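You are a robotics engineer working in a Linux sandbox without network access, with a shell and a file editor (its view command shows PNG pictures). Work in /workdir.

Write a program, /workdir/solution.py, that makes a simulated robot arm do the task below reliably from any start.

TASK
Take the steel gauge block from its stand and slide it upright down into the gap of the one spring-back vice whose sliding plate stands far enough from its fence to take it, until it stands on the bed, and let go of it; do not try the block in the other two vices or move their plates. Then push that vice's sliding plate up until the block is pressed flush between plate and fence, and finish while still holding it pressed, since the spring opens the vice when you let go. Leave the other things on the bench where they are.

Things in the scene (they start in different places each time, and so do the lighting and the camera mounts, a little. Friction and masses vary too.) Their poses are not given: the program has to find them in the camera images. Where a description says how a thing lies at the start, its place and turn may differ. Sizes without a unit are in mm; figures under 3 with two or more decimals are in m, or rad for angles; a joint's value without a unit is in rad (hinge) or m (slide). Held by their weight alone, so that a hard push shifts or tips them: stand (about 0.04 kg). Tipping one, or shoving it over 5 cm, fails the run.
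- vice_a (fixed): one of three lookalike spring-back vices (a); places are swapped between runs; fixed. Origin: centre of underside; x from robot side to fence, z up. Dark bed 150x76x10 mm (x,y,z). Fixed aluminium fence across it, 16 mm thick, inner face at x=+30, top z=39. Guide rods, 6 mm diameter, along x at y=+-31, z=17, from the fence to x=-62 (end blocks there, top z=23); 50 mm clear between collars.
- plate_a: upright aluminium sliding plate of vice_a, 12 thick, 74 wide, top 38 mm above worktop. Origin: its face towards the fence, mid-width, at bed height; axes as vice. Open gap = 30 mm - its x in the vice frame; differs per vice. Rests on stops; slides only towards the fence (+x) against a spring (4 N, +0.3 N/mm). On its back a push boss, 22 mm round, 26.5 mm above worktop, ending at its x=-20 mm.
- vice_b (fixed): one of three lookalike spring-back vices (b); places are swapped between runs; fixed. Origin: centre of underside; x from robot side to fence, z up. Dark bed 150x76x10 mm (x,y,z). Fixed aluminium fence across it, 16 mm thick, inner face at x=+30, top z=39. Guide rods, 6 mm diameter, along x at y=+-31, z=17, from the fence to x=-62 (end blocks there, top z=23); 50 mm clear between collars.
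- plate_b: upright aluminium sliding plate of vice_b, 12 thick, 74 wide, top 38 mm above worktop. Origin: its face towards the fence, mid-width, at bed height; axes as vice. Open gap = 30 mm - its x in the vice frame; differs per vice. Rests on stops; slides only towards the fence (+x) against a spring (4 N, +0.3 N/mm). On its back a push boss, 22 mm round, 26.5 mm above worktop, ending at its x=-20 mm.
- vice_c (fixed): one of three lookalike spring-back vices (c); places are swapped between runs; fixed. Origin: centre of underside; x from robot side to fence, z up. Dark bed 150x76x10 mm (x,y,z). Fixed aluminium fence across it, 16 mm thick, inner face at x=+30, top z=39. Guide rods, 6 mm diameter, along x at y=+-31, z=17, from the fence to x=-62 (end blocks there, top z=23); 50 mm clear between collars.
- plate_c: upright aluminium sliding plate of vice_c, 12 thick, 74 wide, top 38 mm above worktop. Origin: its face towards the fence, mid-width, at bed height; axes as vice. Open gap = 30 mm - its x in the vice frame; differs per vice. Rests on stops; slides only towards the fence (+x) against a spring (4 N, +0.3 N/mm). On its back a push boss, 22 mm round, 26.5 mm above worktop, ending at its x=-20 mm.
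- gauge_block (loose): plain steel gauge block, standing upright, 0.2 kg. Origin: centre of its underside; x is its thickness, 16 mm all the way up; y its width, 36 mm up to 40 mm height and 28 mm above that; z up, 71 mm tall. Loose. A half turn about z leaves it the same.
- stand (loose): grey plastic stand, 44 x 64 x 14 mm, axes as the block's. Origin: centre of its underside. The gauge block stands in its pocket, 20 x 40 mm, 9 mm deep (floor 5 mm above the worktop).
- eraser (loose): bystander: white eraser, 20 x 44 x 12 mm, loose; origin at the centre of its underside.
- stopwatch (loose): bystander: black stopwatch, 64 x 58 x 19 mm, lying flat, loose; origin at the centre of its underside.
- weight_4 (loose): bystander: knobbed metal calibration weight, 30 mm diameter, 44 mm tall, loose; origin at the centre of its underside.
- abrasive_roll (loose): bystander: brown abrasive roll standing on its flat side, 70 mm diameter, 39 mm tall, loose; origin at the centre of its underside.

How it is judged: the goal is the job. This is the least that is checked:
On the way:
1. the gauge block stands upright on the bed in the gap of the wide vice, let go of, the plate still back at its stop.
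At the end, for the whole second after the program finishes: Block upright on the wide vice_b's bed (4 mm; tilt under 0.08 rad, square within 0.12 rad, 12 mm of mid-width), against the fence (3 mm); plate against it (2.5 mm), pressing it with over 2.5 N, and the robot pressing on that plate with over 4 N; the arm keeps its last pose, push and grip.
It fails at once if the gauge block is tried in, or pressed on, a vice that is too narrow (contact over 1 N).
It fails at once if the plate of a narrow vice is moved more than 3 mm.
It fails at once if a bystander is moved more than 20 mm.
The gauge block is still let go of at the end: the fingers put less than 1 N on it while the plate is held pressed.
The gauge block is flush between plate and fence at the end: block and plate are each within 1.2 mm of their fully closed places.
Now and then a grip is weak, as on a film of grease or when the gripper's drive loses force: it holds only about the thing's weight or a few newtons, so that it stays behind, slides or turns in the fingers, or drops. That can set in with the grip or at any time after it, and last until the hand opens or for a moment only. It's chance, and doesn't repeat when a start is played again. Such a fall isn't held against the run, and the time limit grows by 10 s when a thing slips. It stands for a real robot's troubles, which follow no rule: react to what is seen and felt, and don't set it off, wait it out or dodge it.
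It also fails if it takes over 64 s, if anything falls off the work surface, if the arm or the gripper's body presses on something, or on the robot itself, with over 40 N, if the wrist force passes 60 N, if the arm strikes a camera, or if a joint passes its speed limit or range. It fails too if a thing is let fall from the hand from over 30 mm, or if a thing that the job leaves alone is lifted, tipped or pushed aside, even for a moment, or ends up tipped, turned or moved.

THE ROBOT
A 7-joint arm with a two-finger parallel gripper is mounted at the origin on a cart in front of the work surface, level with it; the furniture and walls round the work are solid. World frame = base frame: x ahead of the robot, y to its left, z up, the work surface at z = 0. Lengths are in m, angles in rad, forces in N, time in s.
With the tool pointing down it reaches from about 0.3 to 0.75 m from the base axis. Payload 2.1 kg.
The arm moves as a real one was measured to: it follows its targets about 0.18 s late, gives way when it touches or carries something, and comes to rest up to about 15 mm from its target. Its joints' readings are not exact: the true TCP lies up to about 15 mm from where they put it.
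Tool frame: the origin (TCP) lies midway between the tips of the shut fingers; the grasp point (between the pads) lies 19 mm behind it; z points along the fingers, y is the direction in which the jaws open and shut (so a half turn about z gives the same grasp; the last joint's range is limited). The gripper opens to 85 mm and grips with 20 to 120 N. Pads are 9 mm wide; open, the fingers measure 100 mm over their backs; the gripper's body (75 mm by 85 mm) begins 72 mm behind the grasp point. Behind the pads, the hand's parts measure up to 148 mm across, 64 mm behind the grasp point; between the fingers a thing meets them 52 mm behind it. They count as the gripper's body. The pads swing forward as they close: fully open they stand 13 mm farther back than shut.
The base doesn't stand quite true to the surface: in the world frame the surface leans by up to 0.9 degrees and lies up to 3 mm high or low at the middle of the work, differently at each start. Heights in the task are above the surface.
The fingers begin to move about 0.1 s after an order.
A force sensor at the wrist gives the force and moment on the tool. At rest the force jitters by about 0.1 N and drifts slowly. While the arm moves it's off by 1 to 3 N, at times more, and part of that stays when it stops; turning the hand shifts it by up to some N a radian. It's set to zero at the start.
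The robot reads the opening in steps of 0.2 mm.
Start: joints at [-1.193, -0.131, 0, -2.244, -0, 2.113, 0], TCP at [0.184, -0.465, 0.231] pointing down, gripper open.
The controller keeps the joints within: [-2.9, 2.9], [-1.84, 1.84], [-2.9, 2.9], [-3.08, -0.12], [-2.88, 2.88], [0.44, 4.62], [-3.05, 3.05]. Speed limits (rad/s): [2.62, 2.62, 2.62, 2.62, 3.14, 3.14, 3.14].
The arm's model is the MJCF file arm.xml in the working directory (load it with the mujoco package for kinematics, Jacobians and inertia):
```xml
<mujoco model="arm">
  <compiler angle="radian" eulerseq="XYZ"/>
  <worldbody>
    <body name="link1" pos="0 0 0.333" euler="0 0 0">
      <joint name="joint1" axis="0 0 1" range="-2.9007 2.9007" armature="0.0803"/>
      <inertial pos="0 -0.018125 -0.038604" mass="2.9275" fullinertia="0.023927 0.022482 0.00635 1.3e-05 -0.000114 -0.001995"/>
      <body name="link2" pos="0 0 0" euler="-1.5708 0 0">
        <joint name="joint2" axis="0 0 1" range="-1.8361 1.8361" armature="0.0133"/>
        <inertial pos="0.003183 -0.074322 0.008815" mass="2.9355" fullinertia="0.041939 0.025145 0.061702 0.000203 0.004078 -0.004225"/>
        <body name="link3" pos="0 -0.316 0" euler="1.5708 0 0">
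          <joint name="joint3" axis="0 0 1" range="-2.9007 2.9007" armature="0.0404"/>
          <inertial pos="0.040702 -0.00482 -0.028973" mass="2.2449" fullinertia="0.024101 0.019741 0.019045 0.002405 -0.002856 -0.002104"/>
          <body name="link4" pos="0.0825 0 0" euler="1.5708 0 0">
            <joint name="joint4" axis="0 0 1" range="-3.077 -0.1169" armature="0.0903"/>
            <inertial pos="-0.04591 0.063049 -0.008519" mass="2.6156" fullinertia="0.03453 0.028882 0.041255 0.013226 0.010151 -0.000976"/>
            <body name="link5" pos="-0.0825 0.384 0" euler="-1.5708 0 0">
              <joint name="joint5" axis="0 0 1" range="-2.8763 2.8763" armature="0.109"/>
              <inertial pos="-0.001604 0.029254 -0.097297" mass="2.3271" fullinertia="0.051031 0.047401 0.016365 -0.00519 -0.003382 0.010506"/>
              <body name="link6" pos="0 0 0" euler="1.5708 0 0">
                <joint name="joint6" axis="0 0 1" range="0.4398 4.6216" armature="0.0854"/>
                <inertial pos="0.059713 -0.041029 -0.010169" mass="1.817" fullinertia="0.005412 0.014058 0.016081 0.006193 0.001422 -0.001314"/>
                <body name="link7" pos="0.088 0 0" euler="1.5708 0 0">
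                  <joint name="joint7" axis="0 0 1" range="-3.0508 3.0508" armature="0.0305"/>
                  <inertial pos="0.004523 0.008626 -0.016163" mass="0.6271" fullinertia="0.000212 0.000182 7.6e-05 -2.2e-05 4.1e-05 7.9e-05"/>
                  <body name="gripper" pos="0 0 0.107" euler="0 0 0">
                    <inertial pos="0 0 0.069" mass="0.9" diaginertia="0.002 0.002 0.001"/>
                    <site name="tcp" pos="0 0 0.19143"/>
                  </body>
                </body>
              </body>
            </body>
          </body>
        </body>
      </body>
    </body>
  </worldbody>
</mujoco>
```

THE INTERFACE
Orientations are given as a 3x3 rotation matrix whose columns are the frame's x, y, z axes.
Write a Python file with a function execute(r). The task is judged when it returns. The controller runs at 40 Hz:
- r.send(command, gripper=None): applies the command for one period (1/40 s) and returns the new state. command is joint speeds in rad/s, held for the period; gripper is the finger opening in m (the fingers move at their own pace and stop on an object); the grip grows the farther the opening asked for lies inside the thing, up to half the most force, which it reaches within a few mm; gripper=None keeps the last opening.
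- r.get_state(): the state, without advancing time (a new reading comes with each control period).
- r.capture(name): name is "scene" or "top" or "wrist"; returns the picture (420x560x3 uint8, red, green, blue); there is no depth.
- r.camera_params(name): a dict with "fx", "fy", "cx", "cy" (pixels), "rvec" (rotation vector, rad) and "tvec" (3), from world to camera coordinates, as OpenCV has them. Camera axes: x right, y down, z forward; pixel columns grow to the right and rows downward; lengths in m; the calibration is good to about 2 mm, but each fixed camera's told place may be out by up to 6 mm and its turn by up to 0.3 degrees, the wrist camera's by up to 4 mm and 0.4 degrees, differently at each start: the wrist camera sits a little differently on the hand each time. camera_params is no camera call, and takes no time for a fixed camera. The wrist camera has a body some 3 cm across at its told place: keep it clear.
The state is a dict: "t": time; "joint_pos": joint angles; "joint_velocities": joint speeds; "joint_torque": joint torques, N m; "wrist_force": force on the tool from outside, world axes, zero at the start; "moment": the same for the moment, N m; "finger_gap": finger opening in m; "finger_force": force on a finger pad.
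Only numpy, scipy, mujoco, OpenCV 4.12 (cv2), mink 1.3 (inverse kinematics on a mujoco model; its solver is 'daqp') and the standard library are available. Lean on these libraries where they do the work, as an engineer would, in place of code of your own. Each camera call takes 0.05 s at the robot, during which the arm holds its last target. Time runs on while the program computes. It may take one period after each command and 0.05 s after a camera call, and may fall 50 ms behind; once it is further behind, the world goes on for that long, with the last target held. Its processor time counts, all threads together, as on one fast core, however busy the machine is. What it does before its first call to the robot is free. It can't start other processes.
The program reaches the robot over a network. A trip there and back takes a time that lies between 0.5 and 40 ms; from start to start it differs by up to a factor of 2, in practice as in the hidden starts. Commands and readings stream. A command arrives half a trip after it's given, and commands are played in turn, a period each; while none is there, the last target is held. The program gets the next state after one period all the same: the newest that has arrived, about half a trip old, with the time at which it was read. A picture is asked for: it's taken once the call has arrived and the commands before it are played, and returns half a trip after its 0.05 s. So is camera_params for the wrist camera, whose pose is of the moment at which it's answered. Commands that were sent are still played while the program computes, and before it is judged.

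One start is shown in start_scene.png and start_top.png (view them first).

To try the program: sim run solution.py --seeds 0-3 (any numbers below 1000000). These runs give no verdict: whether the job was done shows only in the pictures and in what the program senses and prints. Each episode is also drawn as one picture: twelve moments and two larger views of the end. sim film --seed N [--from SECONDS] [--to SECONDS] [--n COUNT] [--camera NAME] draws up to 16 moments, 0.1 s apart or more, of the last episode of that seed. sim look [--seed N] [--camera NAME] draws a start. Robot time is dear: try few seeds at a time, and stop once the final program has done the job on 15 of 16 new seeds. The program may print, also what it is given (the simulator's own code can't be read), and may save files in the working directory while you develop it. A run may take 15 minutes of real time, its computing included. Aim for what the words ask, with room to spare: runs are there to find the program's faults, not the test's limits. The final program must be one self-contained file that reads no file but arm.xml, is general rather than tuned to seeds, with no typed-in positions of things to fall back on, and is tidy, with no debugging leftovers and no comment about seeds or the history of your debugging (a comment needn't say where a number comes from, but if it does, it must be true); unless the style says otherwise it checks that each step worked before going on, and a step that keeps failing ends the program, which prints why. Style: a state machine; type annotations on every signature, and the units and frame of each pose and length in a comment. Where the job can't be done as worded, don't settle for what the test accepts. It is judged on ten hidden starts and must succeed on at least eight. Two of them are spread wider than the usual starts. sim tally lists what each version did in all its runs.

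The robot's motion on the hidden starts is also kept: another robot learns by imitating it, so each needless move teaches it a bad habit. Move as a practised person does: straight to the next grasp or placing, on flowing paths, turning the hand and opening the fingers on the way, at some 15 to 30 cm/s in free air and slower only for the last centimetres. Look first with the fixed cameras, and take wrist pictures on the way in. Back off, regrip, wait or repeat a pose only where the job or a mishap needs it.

View /workdir/start_scene.png

View /workdir/start_top.png

```bash
cd /workdir; ls -la; sim --help; sim run --help; sim look --help; sim film --help; nproc; python -V
```

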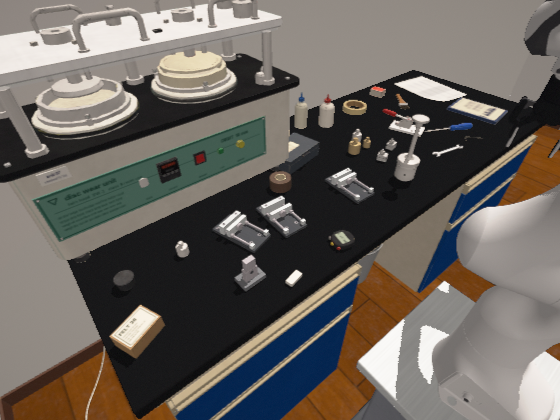

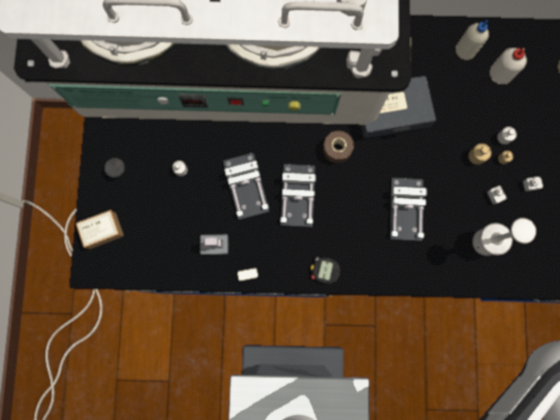

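```text
total 656
drwxr-xr-x  3 agent agent   4096 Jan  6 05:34 .
drwxr-xr-x 23 root  root    4096 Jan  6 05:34 ..
-rw-r--r--  1 agent agent   2523 Jan  1  1970 arm.xml
drwxr-xr-x  2 agent agent   4096 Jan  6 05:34 pics
-rw-r--r--  1 agent agent 327964 Jan  1  1970 start_scene.png
-rw-r--r--  1 agent agent 319561 Jan  1  1970 start_top.png
usage: sim [-h] {run,look,film,tally} ...

positional arguments:
  {run,look,film,tally}

options:
  -h, --help            show this help message and exit
usage: sim run [-h] [--seeds SEEDS] [--film] program

positional arguments:
  program

options:
  -h, --help     show this help message and exit
  --seeds SEEDS
  --film
usage: sim look [-h] [--seed SEED] [--camera CAMERA]

options:
  -h, --help       show this help message and exit
  --seed SEED
  --camera CAMERA
usage: sim film [-h] [--seed SEED] [--from START] [--to STOP] [--n N]
                [--camera CAMERA]

options:
  -h, --help       show this help message and exit
  --seed SEED
  --from START
  --to STOP
  --n N
  --camera CAMERA
4
Python 3.13.15
```

```bash
cd /workdir; for s in 0 1 2 3; do sim look --seed $s --camera top; done; sim look --seed 0 --camera wrist; sim look --seed 1; ls pics; sim tally
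```

```text
picture: /workdir/pics/look_1.png
picture: /workdir/pics/look_2.png
picture: /workdir/pics/look_3.png
picture: /workdir/pics/look_4.png
picture: /workdir/pics/look_5.png
picture: /workdir/pics/look_6.png
look_1.png
look_2.png
look_3.png
look_4.png
look_5.png
look_6.png
no runs yet
```

```bash
cd /workdir; python -c "
import cv2,numpy as np
I=[cv2.imread(f'pics/look_{i}.png') for i in range(1,7)]
print([i.shape for i in I])
cv2.imwrite('m.png',np.vstack([np.hstack(I[:3]),np.hstack(I[3:])]))"
```

View /workdir/m.png

```text
[(420, 560, 3), (420, 560, 3), (420, 560, 3), (420, 560, 3), (420, 560, 3), (420, 560, 3)]
```

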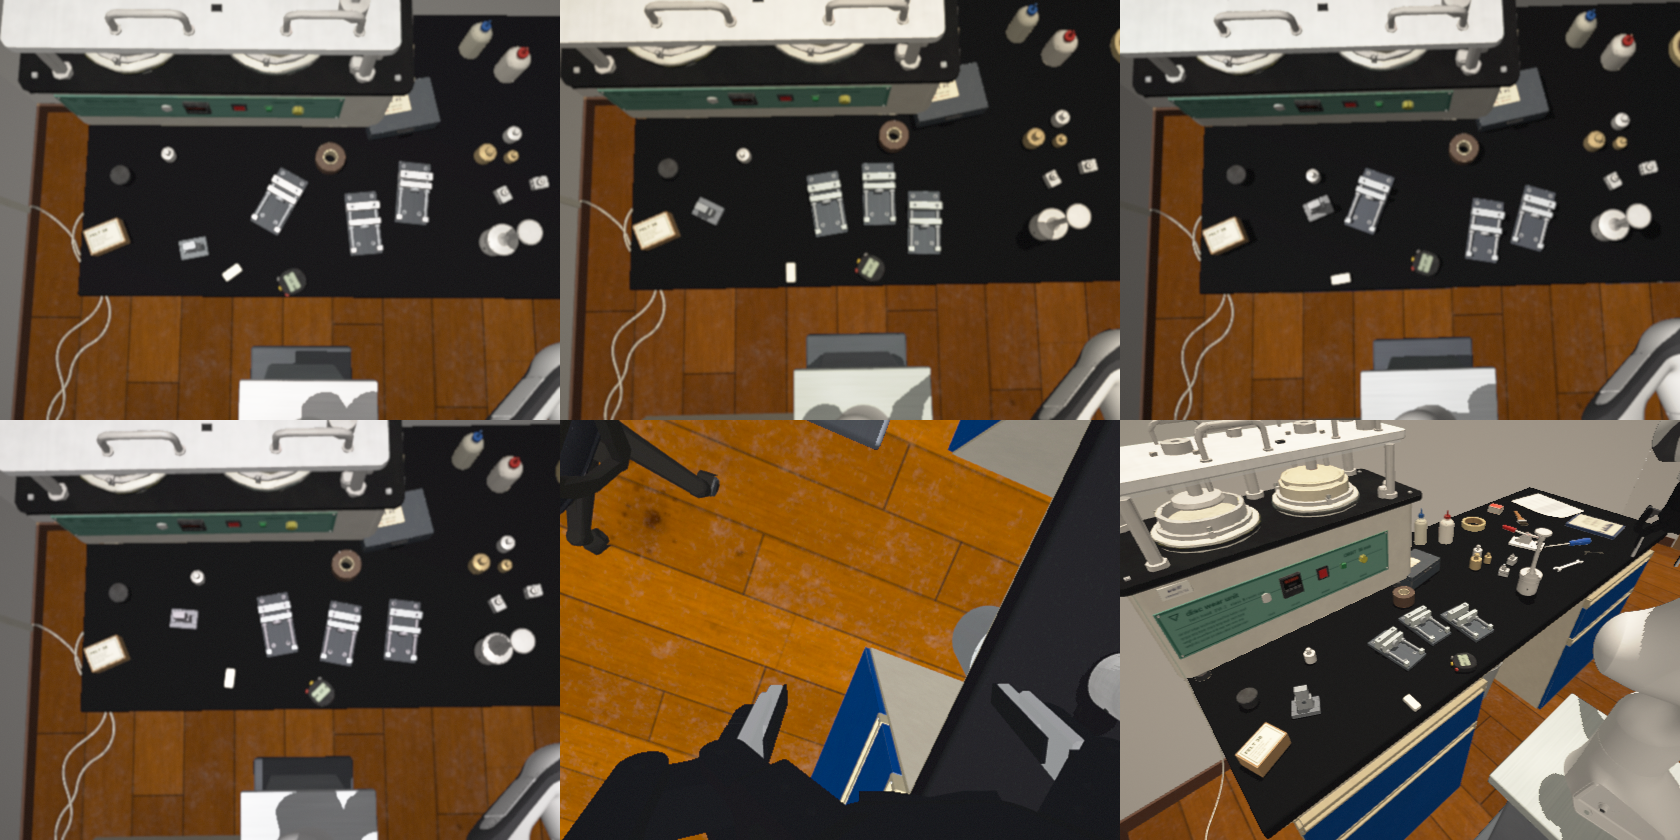

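```bash
cd /workdir; mkdir -p data; cat > probe0.py <<'E'
import pickle,time,numpy as np,cv2
def execute(r):
    d={'s':r.get_state()}
    for n in ('top','scene','wrist'):
        d[n]=(r.capture(n),r.camera_params(n))
        p=d[n][1];R=cv2.Rodrigues(np.array(p['rvec'],float))[0]
        print(n,p,-R.T@np.array(p['tvec']),R.T.round(3).tolist())
    print(d['s'])
    pickle.dump(d,open(f'data/start_{time.time():.3f}.pkl','wb'))
E
sim run probe0.py --seeds 0-1; ls data; sim tally
```

```text
seed 0: ran (1.46 s)
  peaks (forces smoothed over 0.04 s; joint_speed as a share of its limit): {'wrist_N': 0.06, 'joint_speed': 0.0}
  printed:
    top {'fx': 556.4265215842006, 'fy': 556.4265215842006, 'cx': 288.6921948129887, 'cy': 209.11250228532845, 'rvec': array([ 2.13829766, -2.13375197,  0.16273609]), 'tvec': array([0.04616487, 0.55023631, 1.27131007])} [0.34272207 0.03882375 1.34244359] [[0.003, -0.987, 0.158], [-1.0, -0.002, 0.006], [-0.006, -0.158, -0.987]]
    scene {'fx': 337.46849112761277, 'fy': 337.46849112761277, 'cx': 280.143699978454, 'cy': 212.44609152536626, 'rvec': array([ 1.0158604 , -2.3894676 ,  1.03994759]), 'tvec': array([0.36733668, 0.26928475, 0.67202886])} [0.00991118 0.47125314 0.66098075] [[-0.685, -0.477, 0.551], [-0.728, 0.476, -0.494], [-0.026, -0.739, -0.673]]
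    wrist {'fx': 403.56854783923626, 'fy': 403.56854783923626, 'cx': 286.41855755081275, 'cy': 202.53519518426273, 'rvec': array([-2.85286466, -0.54429239, -0.06536931]), 'tvec': array([ 0.0159563 , -0.51793884,  0.289189  ])} [ 0.14507535 -0.40938936  0.40435013] [[0.93, 0.358, 0.087], [0.368, -0.903, -0.222], [-0.0, 0.238, -0.971]]
    {'t': 0.0, 'joint_pos': array([-1.19302867e+00, -1.32203716e-01,  5.85310086e-05, -2.24303076e+00,
           -5.62727328e-08,  2.11239811e+00,  5.44402169e-05]), 'joint_velocities': array([-0.00180275, -0.00064324, -0.00145665, -0.00075398,  0.00094189,
            0.00262976,  0.00088006]), 'joint_torque': array([ -0.09103117, -25.8800854 ,  -0.21433639,  22.98869017,
             0.68698694,   2.35038375,   0.16086236]), 'wrist_force': array([0., 0., 0.]), 'moment': array([-0.00315005, -0.00203757, -0.00473817]), 'finger_force': 0.0, 'finger_gap': 0.08535999999999999}
seed 1: ran (1.45 s)
  peaks (forces smoothed over 0.04 s; joint_speed as a share of its limit): {'wrist_N': 0.1, 'joint_speed': 0.0}
  printed:
    top {'fx': 556.4265215842006, 'fy': 556.4265215842006, 'cx': 288.6921948129887, 'cy': 209.11250228532845, 'rvec': array([ 2.14118096, -2.18176551,  0.13856329]), 'tvec': array([0.04033166, 0.51770913, 1.28419872])} [0.35874585 0.04043812 1.33734136] [[-0.019, -0.992, 0.121], [-1.0, 0.018, -0.007], [0.005, -0.121, -0.993]]
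    scene {'fx': 337.46849112761277, 'fy': 337.46849112761277, 'cx': 280.143699978454, 'cy': 212.44609152536626, 'rvec': array([ 1.09767703, -2.35804724,  1.04434936]), 'tvec': array([0.39809268, 0.29349095, 0.66465279])} [0.03410915 0.4956823  0.66295827] [[-0.645, -0.516, 0.563], [-0.764, 0.432, -0.479], [0.004, -0.739, -0.673]]
    wrist {'fx': 403.56854783923626, 'fy': 403.56854783923626, 'cx': 286.41855755081275, 'cy': 202.53519518426273, 'rvec': array([-2.852867  , -0.54428687, -0.06536937]), 'tvec': array([ 0.01595225, -0.51793758,  0.28918865])} [ 0.14507698 -0.40938795  0.40434894] [[0.93, 0.358, 0.087], [0.368, -0.903, -0.222], [-0.0, 0.238, -0.971]]
    {'t': 0.0, 'joint_pos': array([-1.19299391e+00, -1.32174743e-01,  6.59218959e-06, -2.24306735e+00,
            9.63078238e-06,  2.11248762e+00, -1.47956007e-05]), 'joint_velocities': array([-0.00167802,  0.00030101,  0.0016181 ,  0.0018926 ,  0.00065519,
            0.00177781,  0.00107649]), 'joint_torque': array([  0.30142642, -25.96872586,   0.23252761,  22.9779286 ,
             0.70924351,   2.34813575,   0.16032696]), 'wrist_force': array([0., 0., 0.]), 'moment': array([ 0.00467568, -0.01069773,  0.00316503]), 'finger_force': 0.0, 'finger_gap': 0.08535999999999999}
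2 run
start_1799214094.604.pkl
start_1799214094.665.pkl
version 1, probe0.py: 2 runs, on seeds 0-1; peak wrist force 0 N, highest fall 0 mm, largest shift of a thing to be left alone 0 mm
The program as it stands hasn't run.
```

```bash
cd /workdir; cat > t1.py <<'E'
import pickle,glob,numpy as np,cv2,mujoco
np.set_printoptions(precision=4,suppress=True)
m=mujoco.MjModel.from_xml_path('arm.xml');D=mujoco.MjData(m)
ims=[]
for f in sorted(glob.glob('data/start*')):
    d=pickle.load(open(f,'rb'))
    D.qpos[:]=d['s']['joint_pos'];mujoco.mj_kinematics(m,D)
    p,R=D.site_xpos[0].copy(),D.site_xmat[0].reshape(3,3).copy()
    c=d['wrist'][1];Rc=cv2.Rodrigues(c['rvec'])[0];pc=-Rc.T@c['tvec']
    print(p,R,R.T@(pc-p),R.T@Rc.T,sep='\n')
    for n in('top','scene'):
        im,c=d[n];Rc=cv2.Rodrigues(c['rvec'])[0]
        X,Y=np.meshgrid(np.arange(.85,.25,-.001),np.arange(.6,-.6,-.001),indexing='ij')
        P=np.stack([X,Y,0*X],-1)@Rc.T+c['tvec']
        o=cv2.remap(im,(P[...,0]/P[...,2]*c['fx']+c['cx']).astype('f4'),(P[...,1]/P[...,2]*c['fy']+c['cy']).astype('f4'),cv2.INTER_CUBIC)
        o[50::100,::4]=(255,0,0);o[::4,::100]=(255,0,0)
        ims.append(o[...,::-1])
cv2.imwrite('m.png',np.vstack(ims[:2]))
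E
python t1.py
```

View /workdir/m.png

```text
[ 0.1846 -0.4651  0.2321]
[[ 0.3689 -0.9295  0.0006]
 [-0.9295 -0.3689 -0.0015]
 [ 0.0016 -0.     -1.    ]]
[-0.0661  0.0162 -0.1723]
[[ 0.0008  0.9715  0.2369]
 [-1.      0.0007  0.0005]
 [ 0.0003 -0.2369  0.9715]]
[ 0.1846 -0.4651  0.2321]
[[ 0.3689 -0.9295  0.0006]
 [-0.9295 -0.3689 -0.0015]
 [ 0.0016  0.     -1.    ]]
[-0.0661  0.0162 -0.1723]
[[ 0.0008  0.9715  0.2369]
 [-1.      0.0007  0.0005]
 [ 0.0003 -0.2369  0.9715]]
```

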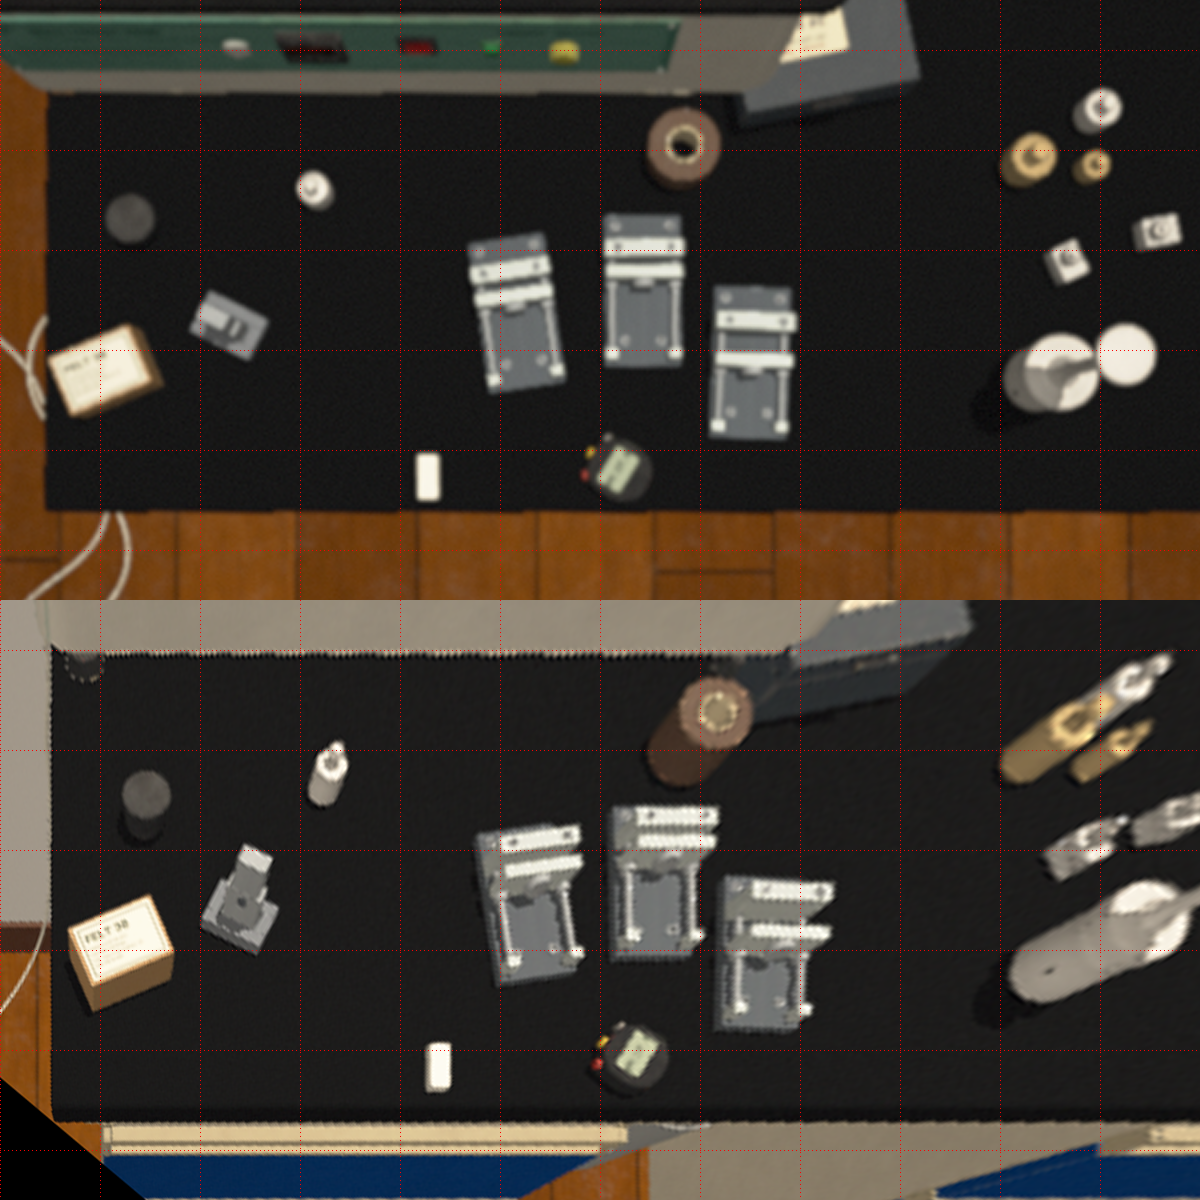

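```bash
cd /workdir; cat > probe1.py <<'E'
import pickle,time,numpy as np,cv2,mujoco,mink
from scipy.spatial.transform import Rotation as Ro, Slerp
def execute(r):
    m=mujoco.MjModel.from_xml_path('arm.xml');cf=mink.Configuration(m);D=mujoco.MjData(m)
    task=mink.FrameTask('tcp','site',1.,.3);post=mink.PostureTask(m,[0,0,.02,0,0,0,0])
    s=r.get_state();q=np.array(s['joint_pos']);cf.update(q);post.set_target(q)
    def fk(q):
        D.qpos[:]=q;mujoco.mj_kinematics(m,D);return D.site_xpos[0].copy(),D.site_xmat[0].reshape(3,3).copy()
    log=[];pics=[]
    def step(p,R,g=None):
        q0=cf.q.copy();task.set_target(mink.SE3.from_rotation_and_translation(mink.SO3.from_matrix(R),p))
        for _ in range(2): cf.integrate_inplace(mink.solve_ik(cf,[task,post],1.,'daqp',1e-5),1.)
        s=r.send((cf.q-q0)*40,g);log.append((cf.q.copy(),p,fk(s['joint_pos'])[0],s))
    def pic():
        s0=r.get_state();im=r.capture('wrist');s1=r.get_state();c=r.camera_params('wrist');s2=r.get_state()
        pics.append((im,c,s0,s1,s2));print(len(pics)-1,s0['t'],s1['t'],s2['t'],log and ((log[-1][2]-log[-1][1])*1e3).round(1))
    def go(p,yaw,T,w=.7,g=None,tilt=0,mid=False):
        p0,R0=fk(cf.q);R=Ro.from_euler('ZYX',[yaw,-tilt,np.pi]);sl=Slerp([0,1],Ro.concatenate([Ro.from_matrix(R0),R]));n=int(T*40)
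        for i in range(1,n+int(w*40)+1):
            u=min(1,i/n);u=u*u*(3-2*u);step(p0+(np.array(p)-p0)*u,sl(u).as_matrix(),g)
            if mid and i==n//2: pic()
        pic()
    pic()
    go([.525,.37,.17],-.45,4)
    go([.525,.37,.105],-.45,.8)
    go([.53,.37,.105],-.45,1)
    go([.505,-.15,.16],-.03,2.5)
    go([.505,-.15,.10],-.03,.8,g=.028)
    go([.505,-.09,.10],-.03,.8,g=.028,mid=True)
    go([.47,-.15,.07],-.03,1,g=0,tilt=.2)
    pickle.dump((log,pics),open('data/survey.pkl','wb'))
E
sim run probe1.py --seeds 1; cat > t2.py <<'E'
import pickle,numpy as np,cv2
np.set_printoptions(precision=1,suppress=True,linewidth=200)
log,pics=pickle.load(open('data/survey.pkl','rb'))
I=[p[0][...,::-1] for p in pics]
cv2.imwrite('m.png',np.vstack([np.hstack(I[i:i+3]) for i in(0,3,6)]))
for q,p,pm,s in log[::8]: print(round(s['t'],3),p*1e3,(pm-p)*1e3,(s['joint_pos']-q)*1e3,s['wrist_force'],round(s['finger_gap']*1e3,1))
E
python t2.py; python -c "import matplotlib"
```

View /workdir/m.png

```text
seed 1: ran (17.57 s)
  peaks (forces smoothed over 0.04 s; joint_speed as a share of its limit): {'wrist_N': 0.96, 'joint_speed': 0.36}
  printed:
    0 0.0 0.05 0.05 []
    1 4.75 4.8 4.8 [-2.6 -3.6 -0.9]
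    2 6.3 6.3583 6.3583 [ 1.  -0.9 -0.9]
    3 8.0583 8.1083 8.1083 [-2.8 -2.6 -0.9]
    4 11.3083 11.3583 11.3583 [ 0.5  1.9 -4.8]
    5 12.8583 12.9083 12.9083 [1.1 1.4 0.1]
    6 13.3083 13.3667 13.3667 [  2.7 -20.9  -0.3]
    7 14.4667 14.5167 14.5167 [ 5.  -1.6 -3.3]
    8 16.2167 16.2667 16.2667 [ 5.1 -0.1 -5.1]
seed 1 drawn, picture: /workdir/pics/film_3_1.png
1 run
0.075 [ 184.6 -465.   232.1] [-0.  -0.1  0. ] [-0.2  0.2 -0.   0.2  0.  -0.1 -0. ] [ 0.1 -0.  -0.1] 85.4
0.275 [ 187.7 -457.5  231.6] [-3.1 -7.6  0.6] [-11.4  16.9  -0.   20.2   0.   -3.2  -4.7] [-0.1 -0.2 -0.2] 85.4
0.475 [ 195.3 -438.8  230.2] [ -6.4 -22.8   0.6] [-30.3  56.5  -0.1  63.6  -0.  -10.  -17.6] [0.1 0.3 0.6] 85.4
0.675 [ 206.9 -410.3  228. ] [ -8.4 -34.5  -0.7] [-47.8  93.5   0.4  98.8   0.1 -17.6 -36.3] [-0.9 -0.2 -1.2] 85.4
0.875 [ 222.1 -373.2  225.3] [ -9.9 -42.4   0.5] [-67.1 114.1   2.5 118.4   0.2 -22.7 -50.4] [-0.4 -0.5 -0.1] 85.4
1.075 [ 240.2 -328.7  222. ] [-11.1 -48.1   2.3] [-89.7 124.1   5.3 125.4   0.3 -23.4 -66.3] [-1.6  0.5  0.7] 85.4
1.275 [ 260.8 -278.1  218.2] [-12.3 -52.7   3.2] [-116.2  125.7    8.1  120.8    0.4  -19.4  -86.5] [0.6 1.2 1.2] 85.4
1.475 [ 283.4 -222.6  214.1] [-13.2 -56.4   3.7] [-144.3  114.6   11.   105.3    0.5  -14.2 -109.6] [1.1 1.5 0.1] 85.4
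1.675 [ 307.5 -163.6  209.7] [-14.3 -58.5   4. ] [-169.2   86.1   13.4   79.6    0.6  -15.2 -130.7] [-2.1  1.3  0.4] 85.4
1.875 [ 332.5 -102.2  205.1] [-16.6 -58.9   4.6] [-183.6   40.3   14.6   46.7    0.7  -28.6 -143.1] [0.4 1.8 2.9] 85.4
2.075 [358.  -39.7 200.5] [-19.  -58.8   6. ] [-182.5  -18.3   14.9    6.8    0.7  -41.9 -141.2] [ 2.3  1.  -0.4] 85.4
2.275 [383.4  22.6 195.8] [-24.4 -57.6   7.7] [-166.4  -94.    15.   -52.5    0.7  -41.  -125.4] [2.9 1.5 1.7] 85.4
2.475 [408.2  83.5 191.3] [-30.3 -57.    6.3] [-142.7 -144.8   14.9 -109.7    0.6  -24.5 -101.9] [ 0.3  0.5 -1. ] 85.4
2.675 [432.  141.8 187. ] [-31.1 -56.    7.2] [-118.7 -161.1   14.9 -138.9    0.5   -8.6  -78. ] [1.4 0.4 2.3] 85.4
2.875 [454.1 196.2 182.9] [-30.2 -53.4   7.2] [ -96.5 -158.7   14.9 -154.2    0.4    7.2  -57.1] [ 0.1  2.3 -0.6] 85.4
3.075 [474.2 245.3 179.3] [-28.4 -49.3   6.3] [ -77.5 -148.9   14.9 -161.9    0.3   22.7  -40.8] [ 0.4  0.1 -1.4] 85.4
3.275 [491.6 288.1 176.1] [-24.3 -42.9   4.9] [ -61.8 -135.3   14.9 -164.7    0.2   45.2  -29.2] [ 1.9  1.8 -1.4] 85.4
3.475 [505.9 323.2 173.5] [-20.6 -35.6   3. ] [ -48.9 -118.3   14.9 -158.2    0.1   58.1  -21.7] [ 1.1  1.4 -0.3] 85.4
3.675 [516.6 349.4 171.5] [-17.1 -27.8   1.7] [ -38.1  -97.8   14.9 -139.     0.1   56.7  -17.4] [ 0.1  1.5 -1.6] 85.4
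3.875 [523.1 365.3 170.3] [-12.8 -18.7   0.5] [ -28.4  -71.7   14.9 -107.1    0.    48.3  -15.6] [ 0.2  1.7 -1.5] 85.4
4.075 [525. 370. 170.] [-7.4 -8.1 -1. ] [-19.2 -38.6  14.9 -62.7  -0.   34.6 -15.2] [ 0.7  2.  -0.3] 85.4
4.275 [525. 370. 170.] [-3.9 -3.5 -1.9] [-15.7 -19.9  14.3 -37.    0.   25.7 -15.2] [ 1.1  1.3 -0.3] 85.4
4.475 [525. 370. 170.] [-2.7 -3.6 -1.3] [-15.7 -17.8  13.1 -32.1  -0.   22.6 -15.3] [ 0.6  1.1 -0.1] 85.4
4.675 [525. 370. 170.] [-2.6 -3.6 -0.9] [-15.7 -17.9  13.  -31.3  -0.   21.7 -15.3] [ 0.5  0.9 -0.3] 85.4
4.925 [525.  370.  165.7] [-2.6 -3.6  3.3] [-15.7 -22.5  13.  -26.7   0.   12.4 -15.2] [ 0.5  1.1 -0.2] 85.4
5.125 [525.  370.  146.5] [-3.5 -4.3 18.3] [-15.7 -38.2  13.   -8.    0.  -28.6 -15.2] [1.1 0.7 1. ] 85.4
5.325 [525.  370.  122.8] [-2.8 -3.6 25.2] [-15.6 -39.5  13.   11.    0.  -57.7 -15.2] [-0.6  0.8  0.9] 85.4
5.525 [525.  370.  106.6] [-0.3 -1.9 16.4] [-15.7 -19.3  13.   18.6   0.  -48.  -15.3] [1.6 1.1 0.7] 85.4
5.725 [525. 370. 105.] [ 0.4 -1.3  0.9] [-15.8   6.5  13.   15.8   0.  -21.9 -15.2] [ 0.5  1.4 -1.2] 85.4
5.925 [525. 370. 105.] [ 0.8 -1.  -1. ] [-15.7   9.9  13.   15.8   0.  -17.6 -15.2] [ 0.5  1.2 -0.3] 85.4
6.125 [525. 370. 105.] [ 1.  -0.9 -0.9] [-15.8   9.8  13.   15.8  -0.  -17.  -15.2] [ 0.7  1.1 -0. ] 85.4
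6.383 [525. 370. 105.] [ 1.  -0.8 -0.9] [-15.7   9.8  13.   15.8   0.  -16.9 -15.2] [ 0.5  1.2 -0.1] 85.4
6.583 [525.6 370.  105. ] [ 0.3 -0.8 -0.9] [-15.1   8.4  13.   13.4   0.  -16.1 -14.6] [ 0.5  1.1 -0.1] 85.4
6.783 [526.9 370.  105. ] [-0.8 -1.1 -0.9] [-14.    5.4  12.6   8.8   0.  -14.3 -13.4] [ 0.4  1.2 -0.2] 85.4
6.983 [528.4 370.  105. ] [-1.9 -1.6 -0.9] [-12.7   2.1  11.7   3.4  -0.  -12.3 -12.2] [ 0.7  1.2 -0.2] 85.4
7.183 [529.6 370.  105. ] [-2.7 -2.2 -0.9] [-11.6  -0.6  10.7  -0.8   0.  -10.7 -11.1] [ 0.4  1.2 -0.3] 85.4
7.383 [530. 370. 105.] [-2.9 -2.5 -0.9] [-11.3  -1.5  10.   -2.3   0.  -10.1 -10.8] [0.5 1.  0.1] 85.4
7.583 [530. 370. 105.] [-2.8 -2.7 -0.9] [-11.3  -1.6   9.8  -2.4   0.  -10.1 -10.8] [0.5 1.  0. ] 85.4
7.783 [530. 370. 105.] [-2.8 -2.7 -0.9] [-11.3  -1.5   9.8  -2.3   0.  -10.1 -10.8] [ 0.5  1.  -0. ] 85.4
7.983 [530. 370. 105.] [-2.8 -2.6 -0.9] [-11.3  -1.6   9.8  -2.3   0.  -10.1 -10.7] [0.6 1.  0. ] 85.4
8.233 [529.8 366.2 105.4] [-2.6  1.1 -1.3] [ -6.6   5.5   9.7   7.6  -0.  -13.1  -3. ] [ 0.5  1.3 -0.1] 85.4
8.433 [528.8 345.9 107.5] [ 0.3 18.6 -3.5] [ 18.8  42.    4.9  59.3   0.1 -28.3  38.9] [0.6 1.9 0.1] 85.4
8.633 [527.2 310.8 111.3] [ 5.9 37.8 -7.6] [ 47.5  87.4  -1.1 117.8   0.1 -43.   92.3] [ 0.5  2.9 -0.3] 85.4
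8.833 [524.9 264.2 116.2] [11.2 47.8 -9.7] [ 65.8 111.2  -4.8 144.6   0.1 -47.9 123.4] [ 1.9  0.8 -0.3] 85.4
9.033 [522.3 209.1 122. ] [14.5 52.8 -9.4] [ 81.4 116.5  -7.7 147.1  -0.  -46.4 146.8] [ 0.6  0.8 -1.3] 85.4
9.233 [519.4 148.9 128.4] [15.4 55.3 -9.1] [ 96.  110.2  -9.9 132.3   0.  -39.  165.9] [1.9 1.4 1.3] 85.4
9.433 [516.4  86.6 135. ] [14.8 55.1 -8.9] [106.7  95.4 -11.7 107.    0.  -29.1 178.2] [0.3 2.3 1. ] 85.4
9.633 [513.4  25.6 141.4] [13.5 52.5 -8.3] [110.7  74.4 -12.9  76.8   0.  -18.9 181.2] [-0.8  0.8  0.1] 85.4
9.833 [510.7 -31.1 147.4] [12.4 47.7 -7.7] [106.4  51.7 -13.6  46.1   0.   -5.5 173.5] [1.6 0.8 0.9] 85.4
10.033 [508.4 -80.1 152.6] [12.  40.6 -7.2] [ 94.4  32.5 -13.7  20.6   0.    9.8 155.2] [ 1.4  0.6 -0.4] 85.4
10.233 [ 506.5 -118.4  156.7] [ 9.1 31.  -7.8] [ 75.6  17.  -13.8  -2.3   0.   23.5 127.4] [1.3 0.9 2.7] 85.4
10.433 [ 505.4 -142.7  159.2] [ 3.5 19.8 -8.7] [ 52.2   4.9 -13.7 -20.8   0.   31.7  91.7] [0.6 1.2 1.3] 85.4
10.633 [ 505. -150.  160.] [ 0.5  6.1 -6.5] [ 25.3   1.5 -13.7 -19.1   0.   28.3  50. ] [ 1.1  0.7 -1. ] 85.4
10.833 [ 505. -150.  160.] [ 0.3  0.9 -4.8] [ 15.6   1.4 -13.7 -14.4   0.   24.4  31.1] [0.5 2.  0.1] 85.4
11.033 [ 505. -150.  160.] [ 0.4  1.7 -4.8] [ 15.6   1.4 -12.1 -14.3   0.   24.   29.6] [0.8 1.8 0.1] 85.4
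11.233 [ 505. -150.  160.] [ 0.4  1.9 -4.8] [ 15.6   1.5 -11.8 -14.3   0.   23.9  29.4] [ 0.9  1.8 -0.1] 85.4
11.483 [ 505.  -150.   156.1] [ 0.5  1.9 -0.8] [ 15.7  -4.6 -11.8 -10.4  -0.   14.1  29.2] [ 1.   1.8 -0.2] 82.9
11.683 [ 505.  -150.   138.3] [ 0.2  1.9 15.9] [ 15.6 -30.7 -11.8   5.6  -0.  -29.8  29.2] [0.3 1.2 0.1] 53.3
11.883 [ 505.  -150.   116.4] [-0.1  1.9 25.6] [ 15.6 -44.1 -11.9  19.7  -0.  -65.9  29.2] [-0.2  2.5  1.9] 28.2
12.083 [ 505.  -150.   101.5] [ 0.4  1.7 17.2] [ 15.6 -27.7 -11.8  17.5  -0.  -51.8  29.2] [ 1.7  2.1 -2.1] 28.0
12.283 [ 505. -150.  100.] [0.5 1.6 2.1] [ 15.6   2.2 -11.8  12.8  -0.  -21.1  29.2] [ 0.7  1.7 -1. ] 28.0
12.483 [ 505. -150.  100.] [0.9 1.5 0.1] [ 15.6   6.9 -11.8  12.8  -0.  -15.9  29.2] [0.4 1.7 0.2] 28.0
12.683 [ 505. -150.  100.] [1.1 1.4 0.1] [ 15.6   7.  -11.8  12.8  -0.  -15.3  29.2] [0.6 1.8 0.3] 28.0
12.933 [ 505.  -149.8  100. ] [1.1 1.3 0.1] [ 15.3   7.1 -11.9  12.9   0.  -15.3  28.9] [0.6 1.9 0.3] 28.0
13.133 [ 505.  -138.4  100. ] [ 1.3 -9.4  0.1] [ -5.5  15.  -10.5  23.9   0.  -18.5   8. ] [0.7 2.  0.7] 28.0
13.392 [ 505.  -117.2  100. ] [  3.5 -16.8  -1.2] [-26.6  28.2  -2.9  38.5   0.  -22.2 -30. ] [ 0.2  2.5 -0.8] 28.0
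13.592 [505.  -97.4 100. ] [  5.1 -19.3  -3.5] [-34.1  37.7  -0.3  45.1   0.  -21.5 -47.2] [ 0.   0.5 -0.8] 28.0
13.792 [505. -90. 100.] [ 5.7 -8.8 -4. ] [-15.6  34.8   0.8  39.2   0.1 -19.3 -30.8] [ 1.3  1.6 -0.2] 28.0
13.992 [505. -90. 100.] [ 5.3 -1.7 -3.4] [ -2.4  29.1   1.   33.    0.  -18.1 -17.4] [ 0.9  2.1 -0.1] 28.0
14.192 [505. -90. 100.] [ 5.1 -1.6 -3.2] [ -2.4  27.8   1.   31.8   0.  -17.9 -16.5] [0.8 1.5 0.2] 28.0
14.392 [505. -90. 100.] [ 5.1 -1.6 -3.3] [ -2.4  27.8   1.1  31.7   0.  -17.6 -16.3] [ 0.8  1.9 -0.1] 28.0
14.642 [503.5 -92.6  98.7] [ 6.6  1.  -2. ] [  3.6  32.7   1.   44.8  -2.  -34.1  -8.7] [0.8 2.  0. ] 25.5
14.842 [ 496.3 -104.9   92.6] [13.9 11.5  2.1] [ 29.3  49.9   0.8  90.4 -15.8 -87.5  31.4] [1.4 2.8 0.8] 0.2
15.042 [ 486.2 -122.2   83.9] [18.8 15.8  3.4] [  44.8   57.9   -0.   114.9  -50.3 -118.8   95.6] [1.2 1.8 0.4] 0.0
15.242 [ 476.5 -138.9   75.6] [18.  13.5  1.7] [  40.8   52.1   -2.6  105.7  -83.7 -114.   130.4] [ 0.7  1.4 -0.5] 0.0
15.442 [ 470.6 -149.    70.5] [12.8  7.7 -2. ] [ 23.6  41.9  -3.9  72.7 -83.2 -73.6 118. ] [0.1 0.9 0.9] 0.0
15.642 [ 470. -150.   70.] [ 5.9  0.5 -6.5] [  7.4  36.   -4.   36.5 -40.4 -21.7  60.1] [-0.5  1.2 -0.5] 0.0
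15.842 [ 470. -150.   70.] [ 4.6  0.  -6.3] [  6.2  31.8  -4.   28.6 -33.5 -13.   48.4] [ 0.3  1.7 -0. ] 0.0
16.042 [ 470. -150.   70.] [ 5.1 -0.2 -5.2] [  6.2  29.4  -4.   28.4 -33.5 -13.   47.5] [ 0.2  1.8 -0. ] 0.0
Traceback (most recent call last):
  File "<string>", line 1, in <module>
    import matplotlib
ModuleNotFoundError: No module named 'matplotlib'
```

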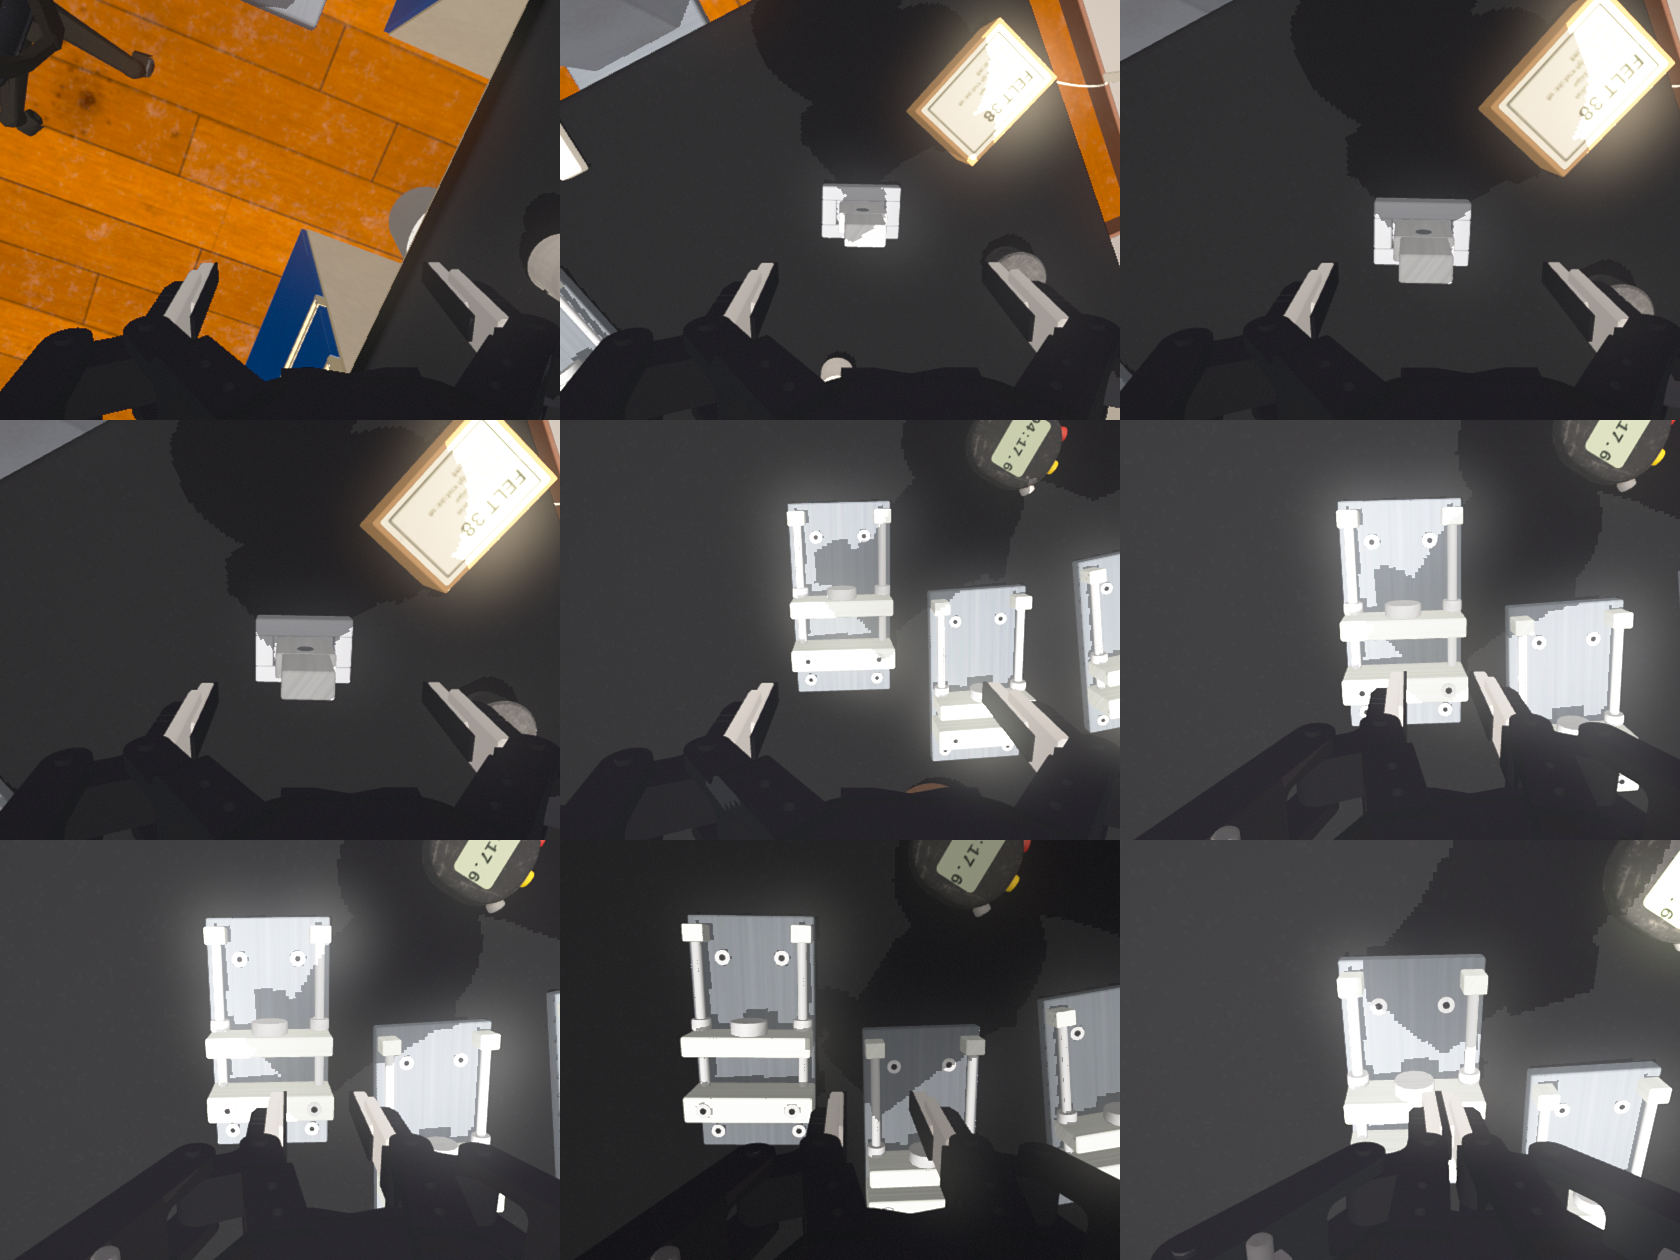

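```bash
cd /workdir; cat > t3.py <<'E'
import pickle,numpy as np,cv2,mujoco
np.set_printoptions(precision=4,suppress=True,linewidth=200)
log,pics=pickle.load(open('data/survey.pkl','rb'))
def z(i,x,y,w): return cv2.resize(pics[i][0][y:y+w,x:x+w,::-1],(750,750),interpolation=cv2.INTER_CUBIC)
cv2.imwrite('m.png',np.vstack([np.hstack([z(2,240,180,125),z(7,70,65,250)]),np.hstack([z(5,160,65,250),z(8,190,160,250)])]))
m=mujoco.MjModel.from_xml_path('arm.xml');D=mujoco.MjData(m)
for im,c,s0,s1,s2 in pics:
    Rc=cv2.Rodrigues(c['rvec'])[0];pc=-Rc.T@c['tvec'];o=[]
    for s in (s0,s1):
        D.qpos[:]=s['joint_pos'];mujoco.mj_kinematics(m,D);o.append(D.site_xmat[0].reshape(3,3).T@(pc-D.site_xpos[0]))
    print(o)
T=np.array([l[3]['t'] for l in log]);Q=np.array([l[0] for l in log]);q=np.array([l[3]['joint_pos'] for l in log]);v=np.array([l[3]['joint_velocities'] for l in log])
a=np.gradient(v,T,axis=0);print('noise',q[175:190].std(0)*1e3)
for j in range(7):
    k=abs(v[:,j])>.015
    A=np.c_[v[k,j],np.sign(v[k,j]),a[k,j],np.ones(k.sum())];x=np.linalg.lstsq(A,(Q-q)[k,j])[0];print(j,k.sum(),x,np.std(A@x-(Q-q)[k,j]))
E
python t3.py
```

View /workdir/m.png

```text
[array([-0.0661,  0.0162, -0.1723]), array([-0.0661,  0.0162, -0.1723])]
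[array([-0.0661,  0.0162, -0.1723]), array([-0.0661,  0.0161, -0.1723])]
[array([-0.0661,  0.0161, -0.1723]), array([-0.0661,  0.0162, -0.1723])]
[array([-0.0661,  0.0162, -0.1723]), array([-0.0661,  0.0162, -0.1723])]
[array([-0.0661,  0.0162, -0.1723]), array([-0.0661,  0.0162, -0.1723])]
[array([-0.0661,  0.0161, -0.1723]), array([-0.0661,  0.0162, -0.1723])]
[array([-0.0654,  0.0121, -0.1718]), array([-0.0661,  0.0162, -0.1723])]
[array([-0.0661,  0.0162, -0.1723]), array([-0.0661,  0.0161, -0.1723])]
[array([-0.0661,  0.0162, -0.1723]), array([-0.0661,  0.0162, -0.1723])]
noise [0.0366 0.0285 0.068  0.3535 0.0278 0.3597 0.0271]
0 315 [0.1841 0.0076 0.0095 0.001 ] 0.003555173359803104
1 351 [ 0.242   0.0155  0.0229 -0.0127] 0.009143801614379736
2 64 [ 0.4916 -0.0127  0.0121  0.0011] 0.0034667265651058977
3 331 [ 0.2387  0.0225  0.0179 -0.0037] 0.008612124242043825
4 29 [0.1461 0.0182 0.0103 0.0182] 0.0014635707571957108
5 256 [ 0.1654  0.0233  0.0158 -0.0055] 0.00921549688098875
6 282 [ 0.1778  0.0274  0.0123 -0.0088] 0.005067774487241369
```

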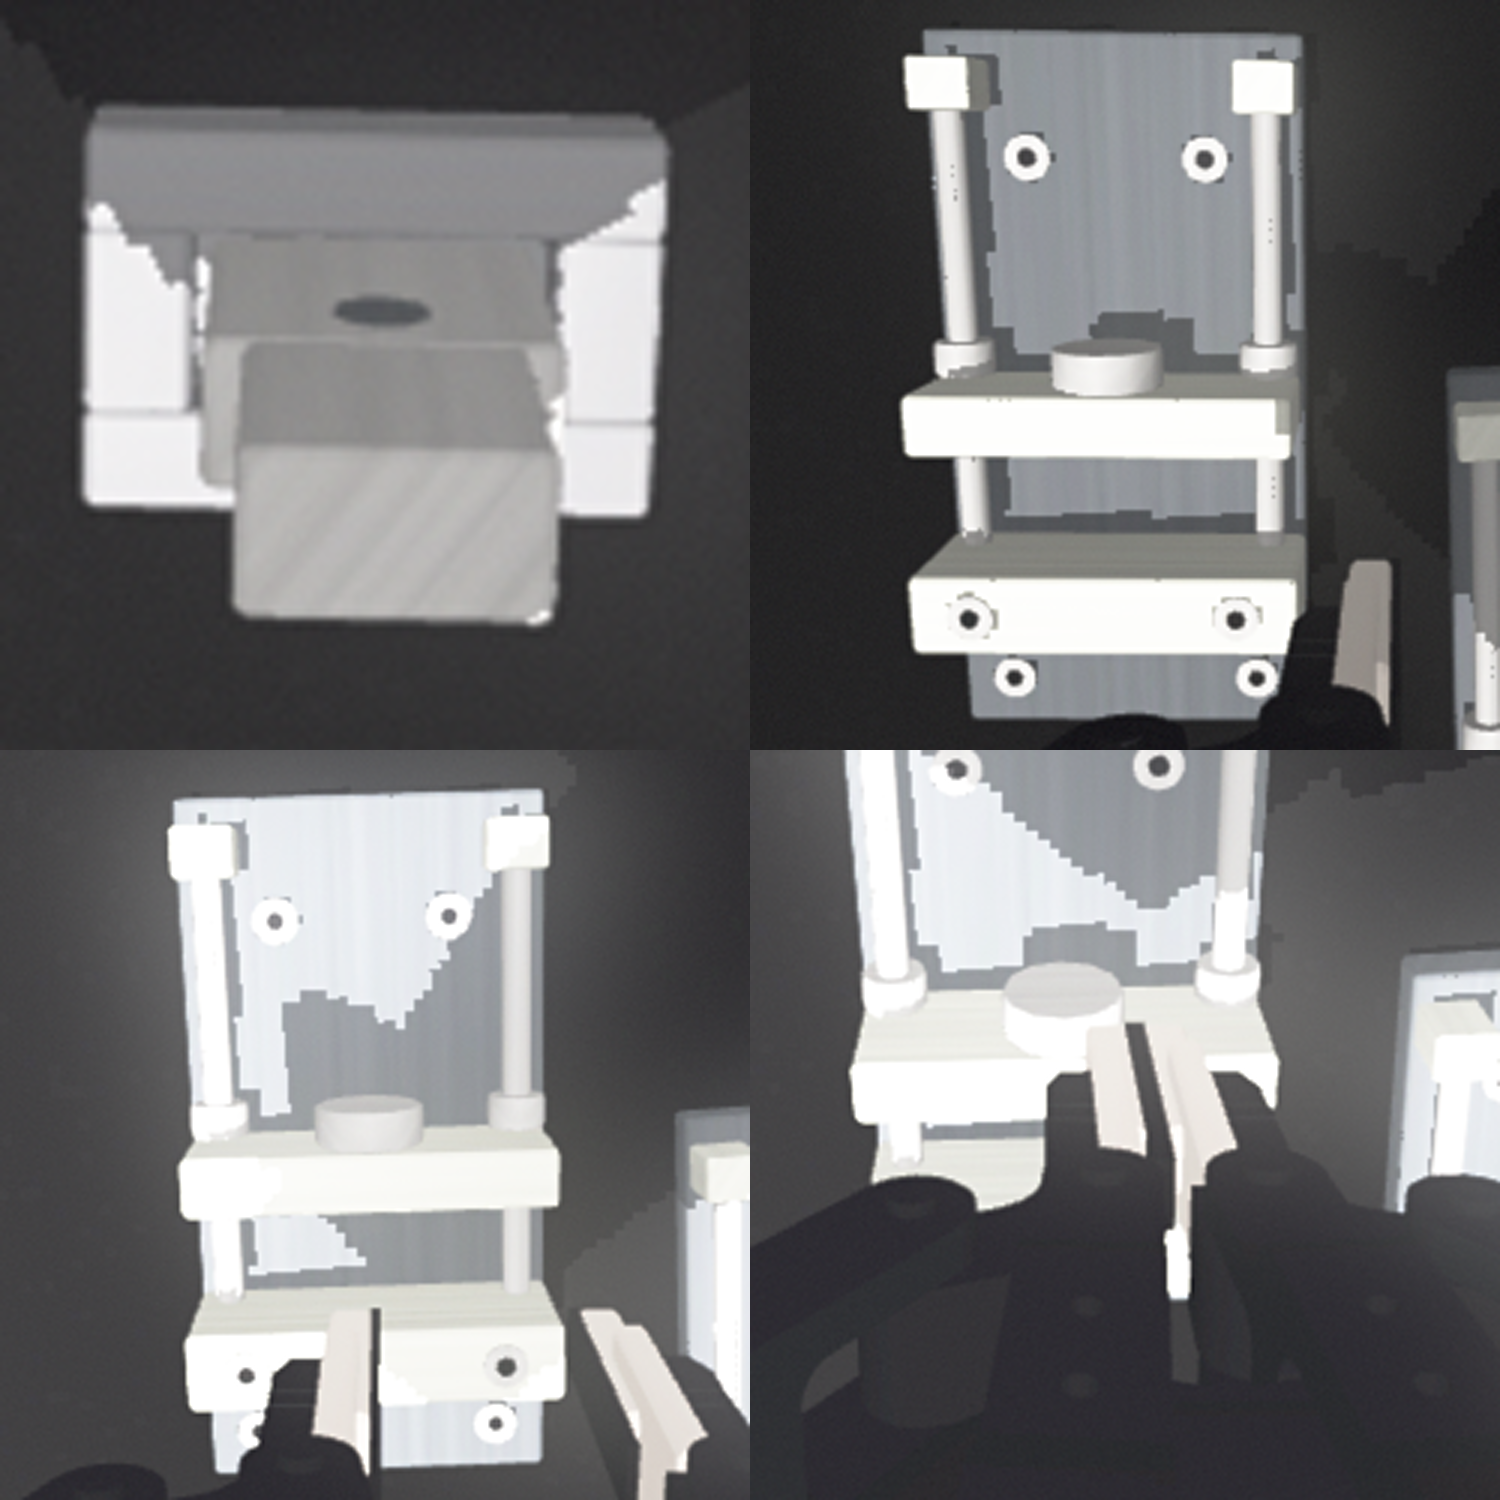

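```bash
cd /workdir; cat > ident.py <<'E'
import pickle,numpy as np,mujoco
from scipy.optimize import least_squares
np.set_printoptions(precision=3,suppress=True,linewidth=200)
log,pics=pickle.load(open('data/survey.pkl','rb'))
m=mujoco.MjModel.from_xml_path('arm.xml');D=mujoco.MjData(m)
T=np.array([l[3]['t'] for l in log]);Q=np.array([l[0] for l in log]);q=np.array([l[3]['joint_pos'] for l in log])
Js=[];Ms=[]
for x in q:
    D.qpos[:]=x;mujoco.mj_forward(m,D);J=np.zeros((6,7));mujoco.mj_jacSite(m,D,J[:3],J[3:],0);M=np.zeros((7,7))
    for k in range(7): mujoco.mj_mulM(m,D,M[k],np.eye(7)[k].copy())
    Js.append(J);Ms.append(M)
Js=np.array(Js);Ms=np.array(Ms);h=.0125;tt=np.arange(T[0],T[-1],h);ix=np.searchsorted(T,tt).clip(0,len(T)-1)
def sim(x):
    p=np.exp(x[:-7]);b=x[-7:];Kq,Dq,f=p[:7],p[7:14],p[14:21];kx,kr,dx,dr,dl,pre=p[21:27]
    K=np.einsum('nij,i,nik->njk',Js,[kx]*3+[kr]*3,Js)+np.diag(Kq);B=np.einsum('nij,i,nik->njk',Js,[dx]*3+[dr]*3,Js)+np.diag(Dq)
    A=np.linalg.inv(Ms+h*B+h*h*np.diag(f/pre))
    U=np.stack([np.interp(tt-dl,T,Q[:,j]) for j in range(7)],1);y=q[0].copy();v=np.zeros(7);z=np.zeros(7);o=[]
    for u,i in zip(U,ix):
        o.append(y);v=v+A[i]@(h*(K[i]@(u-y)-B[i]@v-f*z+b));y=y+h*v;z=(z+h*v/pre).clip(-1,1)
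    o=np.array(o);return np.stack([np.interp(T,tt,o[:,j]) for j in range(7)],1)
x0=np.r_[np.log([40,30,50,25,35,25,10,4,6,5,5,3,2,1,1,1,.8,1,.6,.4,.4,500,15,37,2,.03,.001]),np.zeros(7)]
s=least_squares(lambda x:np.r_[(sim(x)-q).ravel()*1e3/8,(x-x0)*2],x0,max_nfev=15,diff_step=None)
p=np.exp(s.x[:-7]);print(p[:7],p[7:14],p[14:21],p[21:],p[-1]*1e3,s.x[-7:],(sim(s.x)-q).std(0)*1e3,sep='\n');np.save('data/plant.npy',s.x)
E
time python ident.py
```

```text
[36.834 44.874 36.365 23.56  44.    60.374 23.805]
[7.726 9.045 4.322 7.224 5.159 7.725 3.922]
[0.491 1.224 0.776 1.096 1.331 1.133 1.   ]
[340.552  21.561  35.446   3.13    0.027   0.001]
0.9698157034424797
[ 0.024  0.608  0.097 -0.104 -0.148  0.063  0.307]
[1.856 1.699 1.816 1.974 0.643 2.109 1.314]

real	0m7.448s
user	0m12.055s
sys	0m0.068s
```

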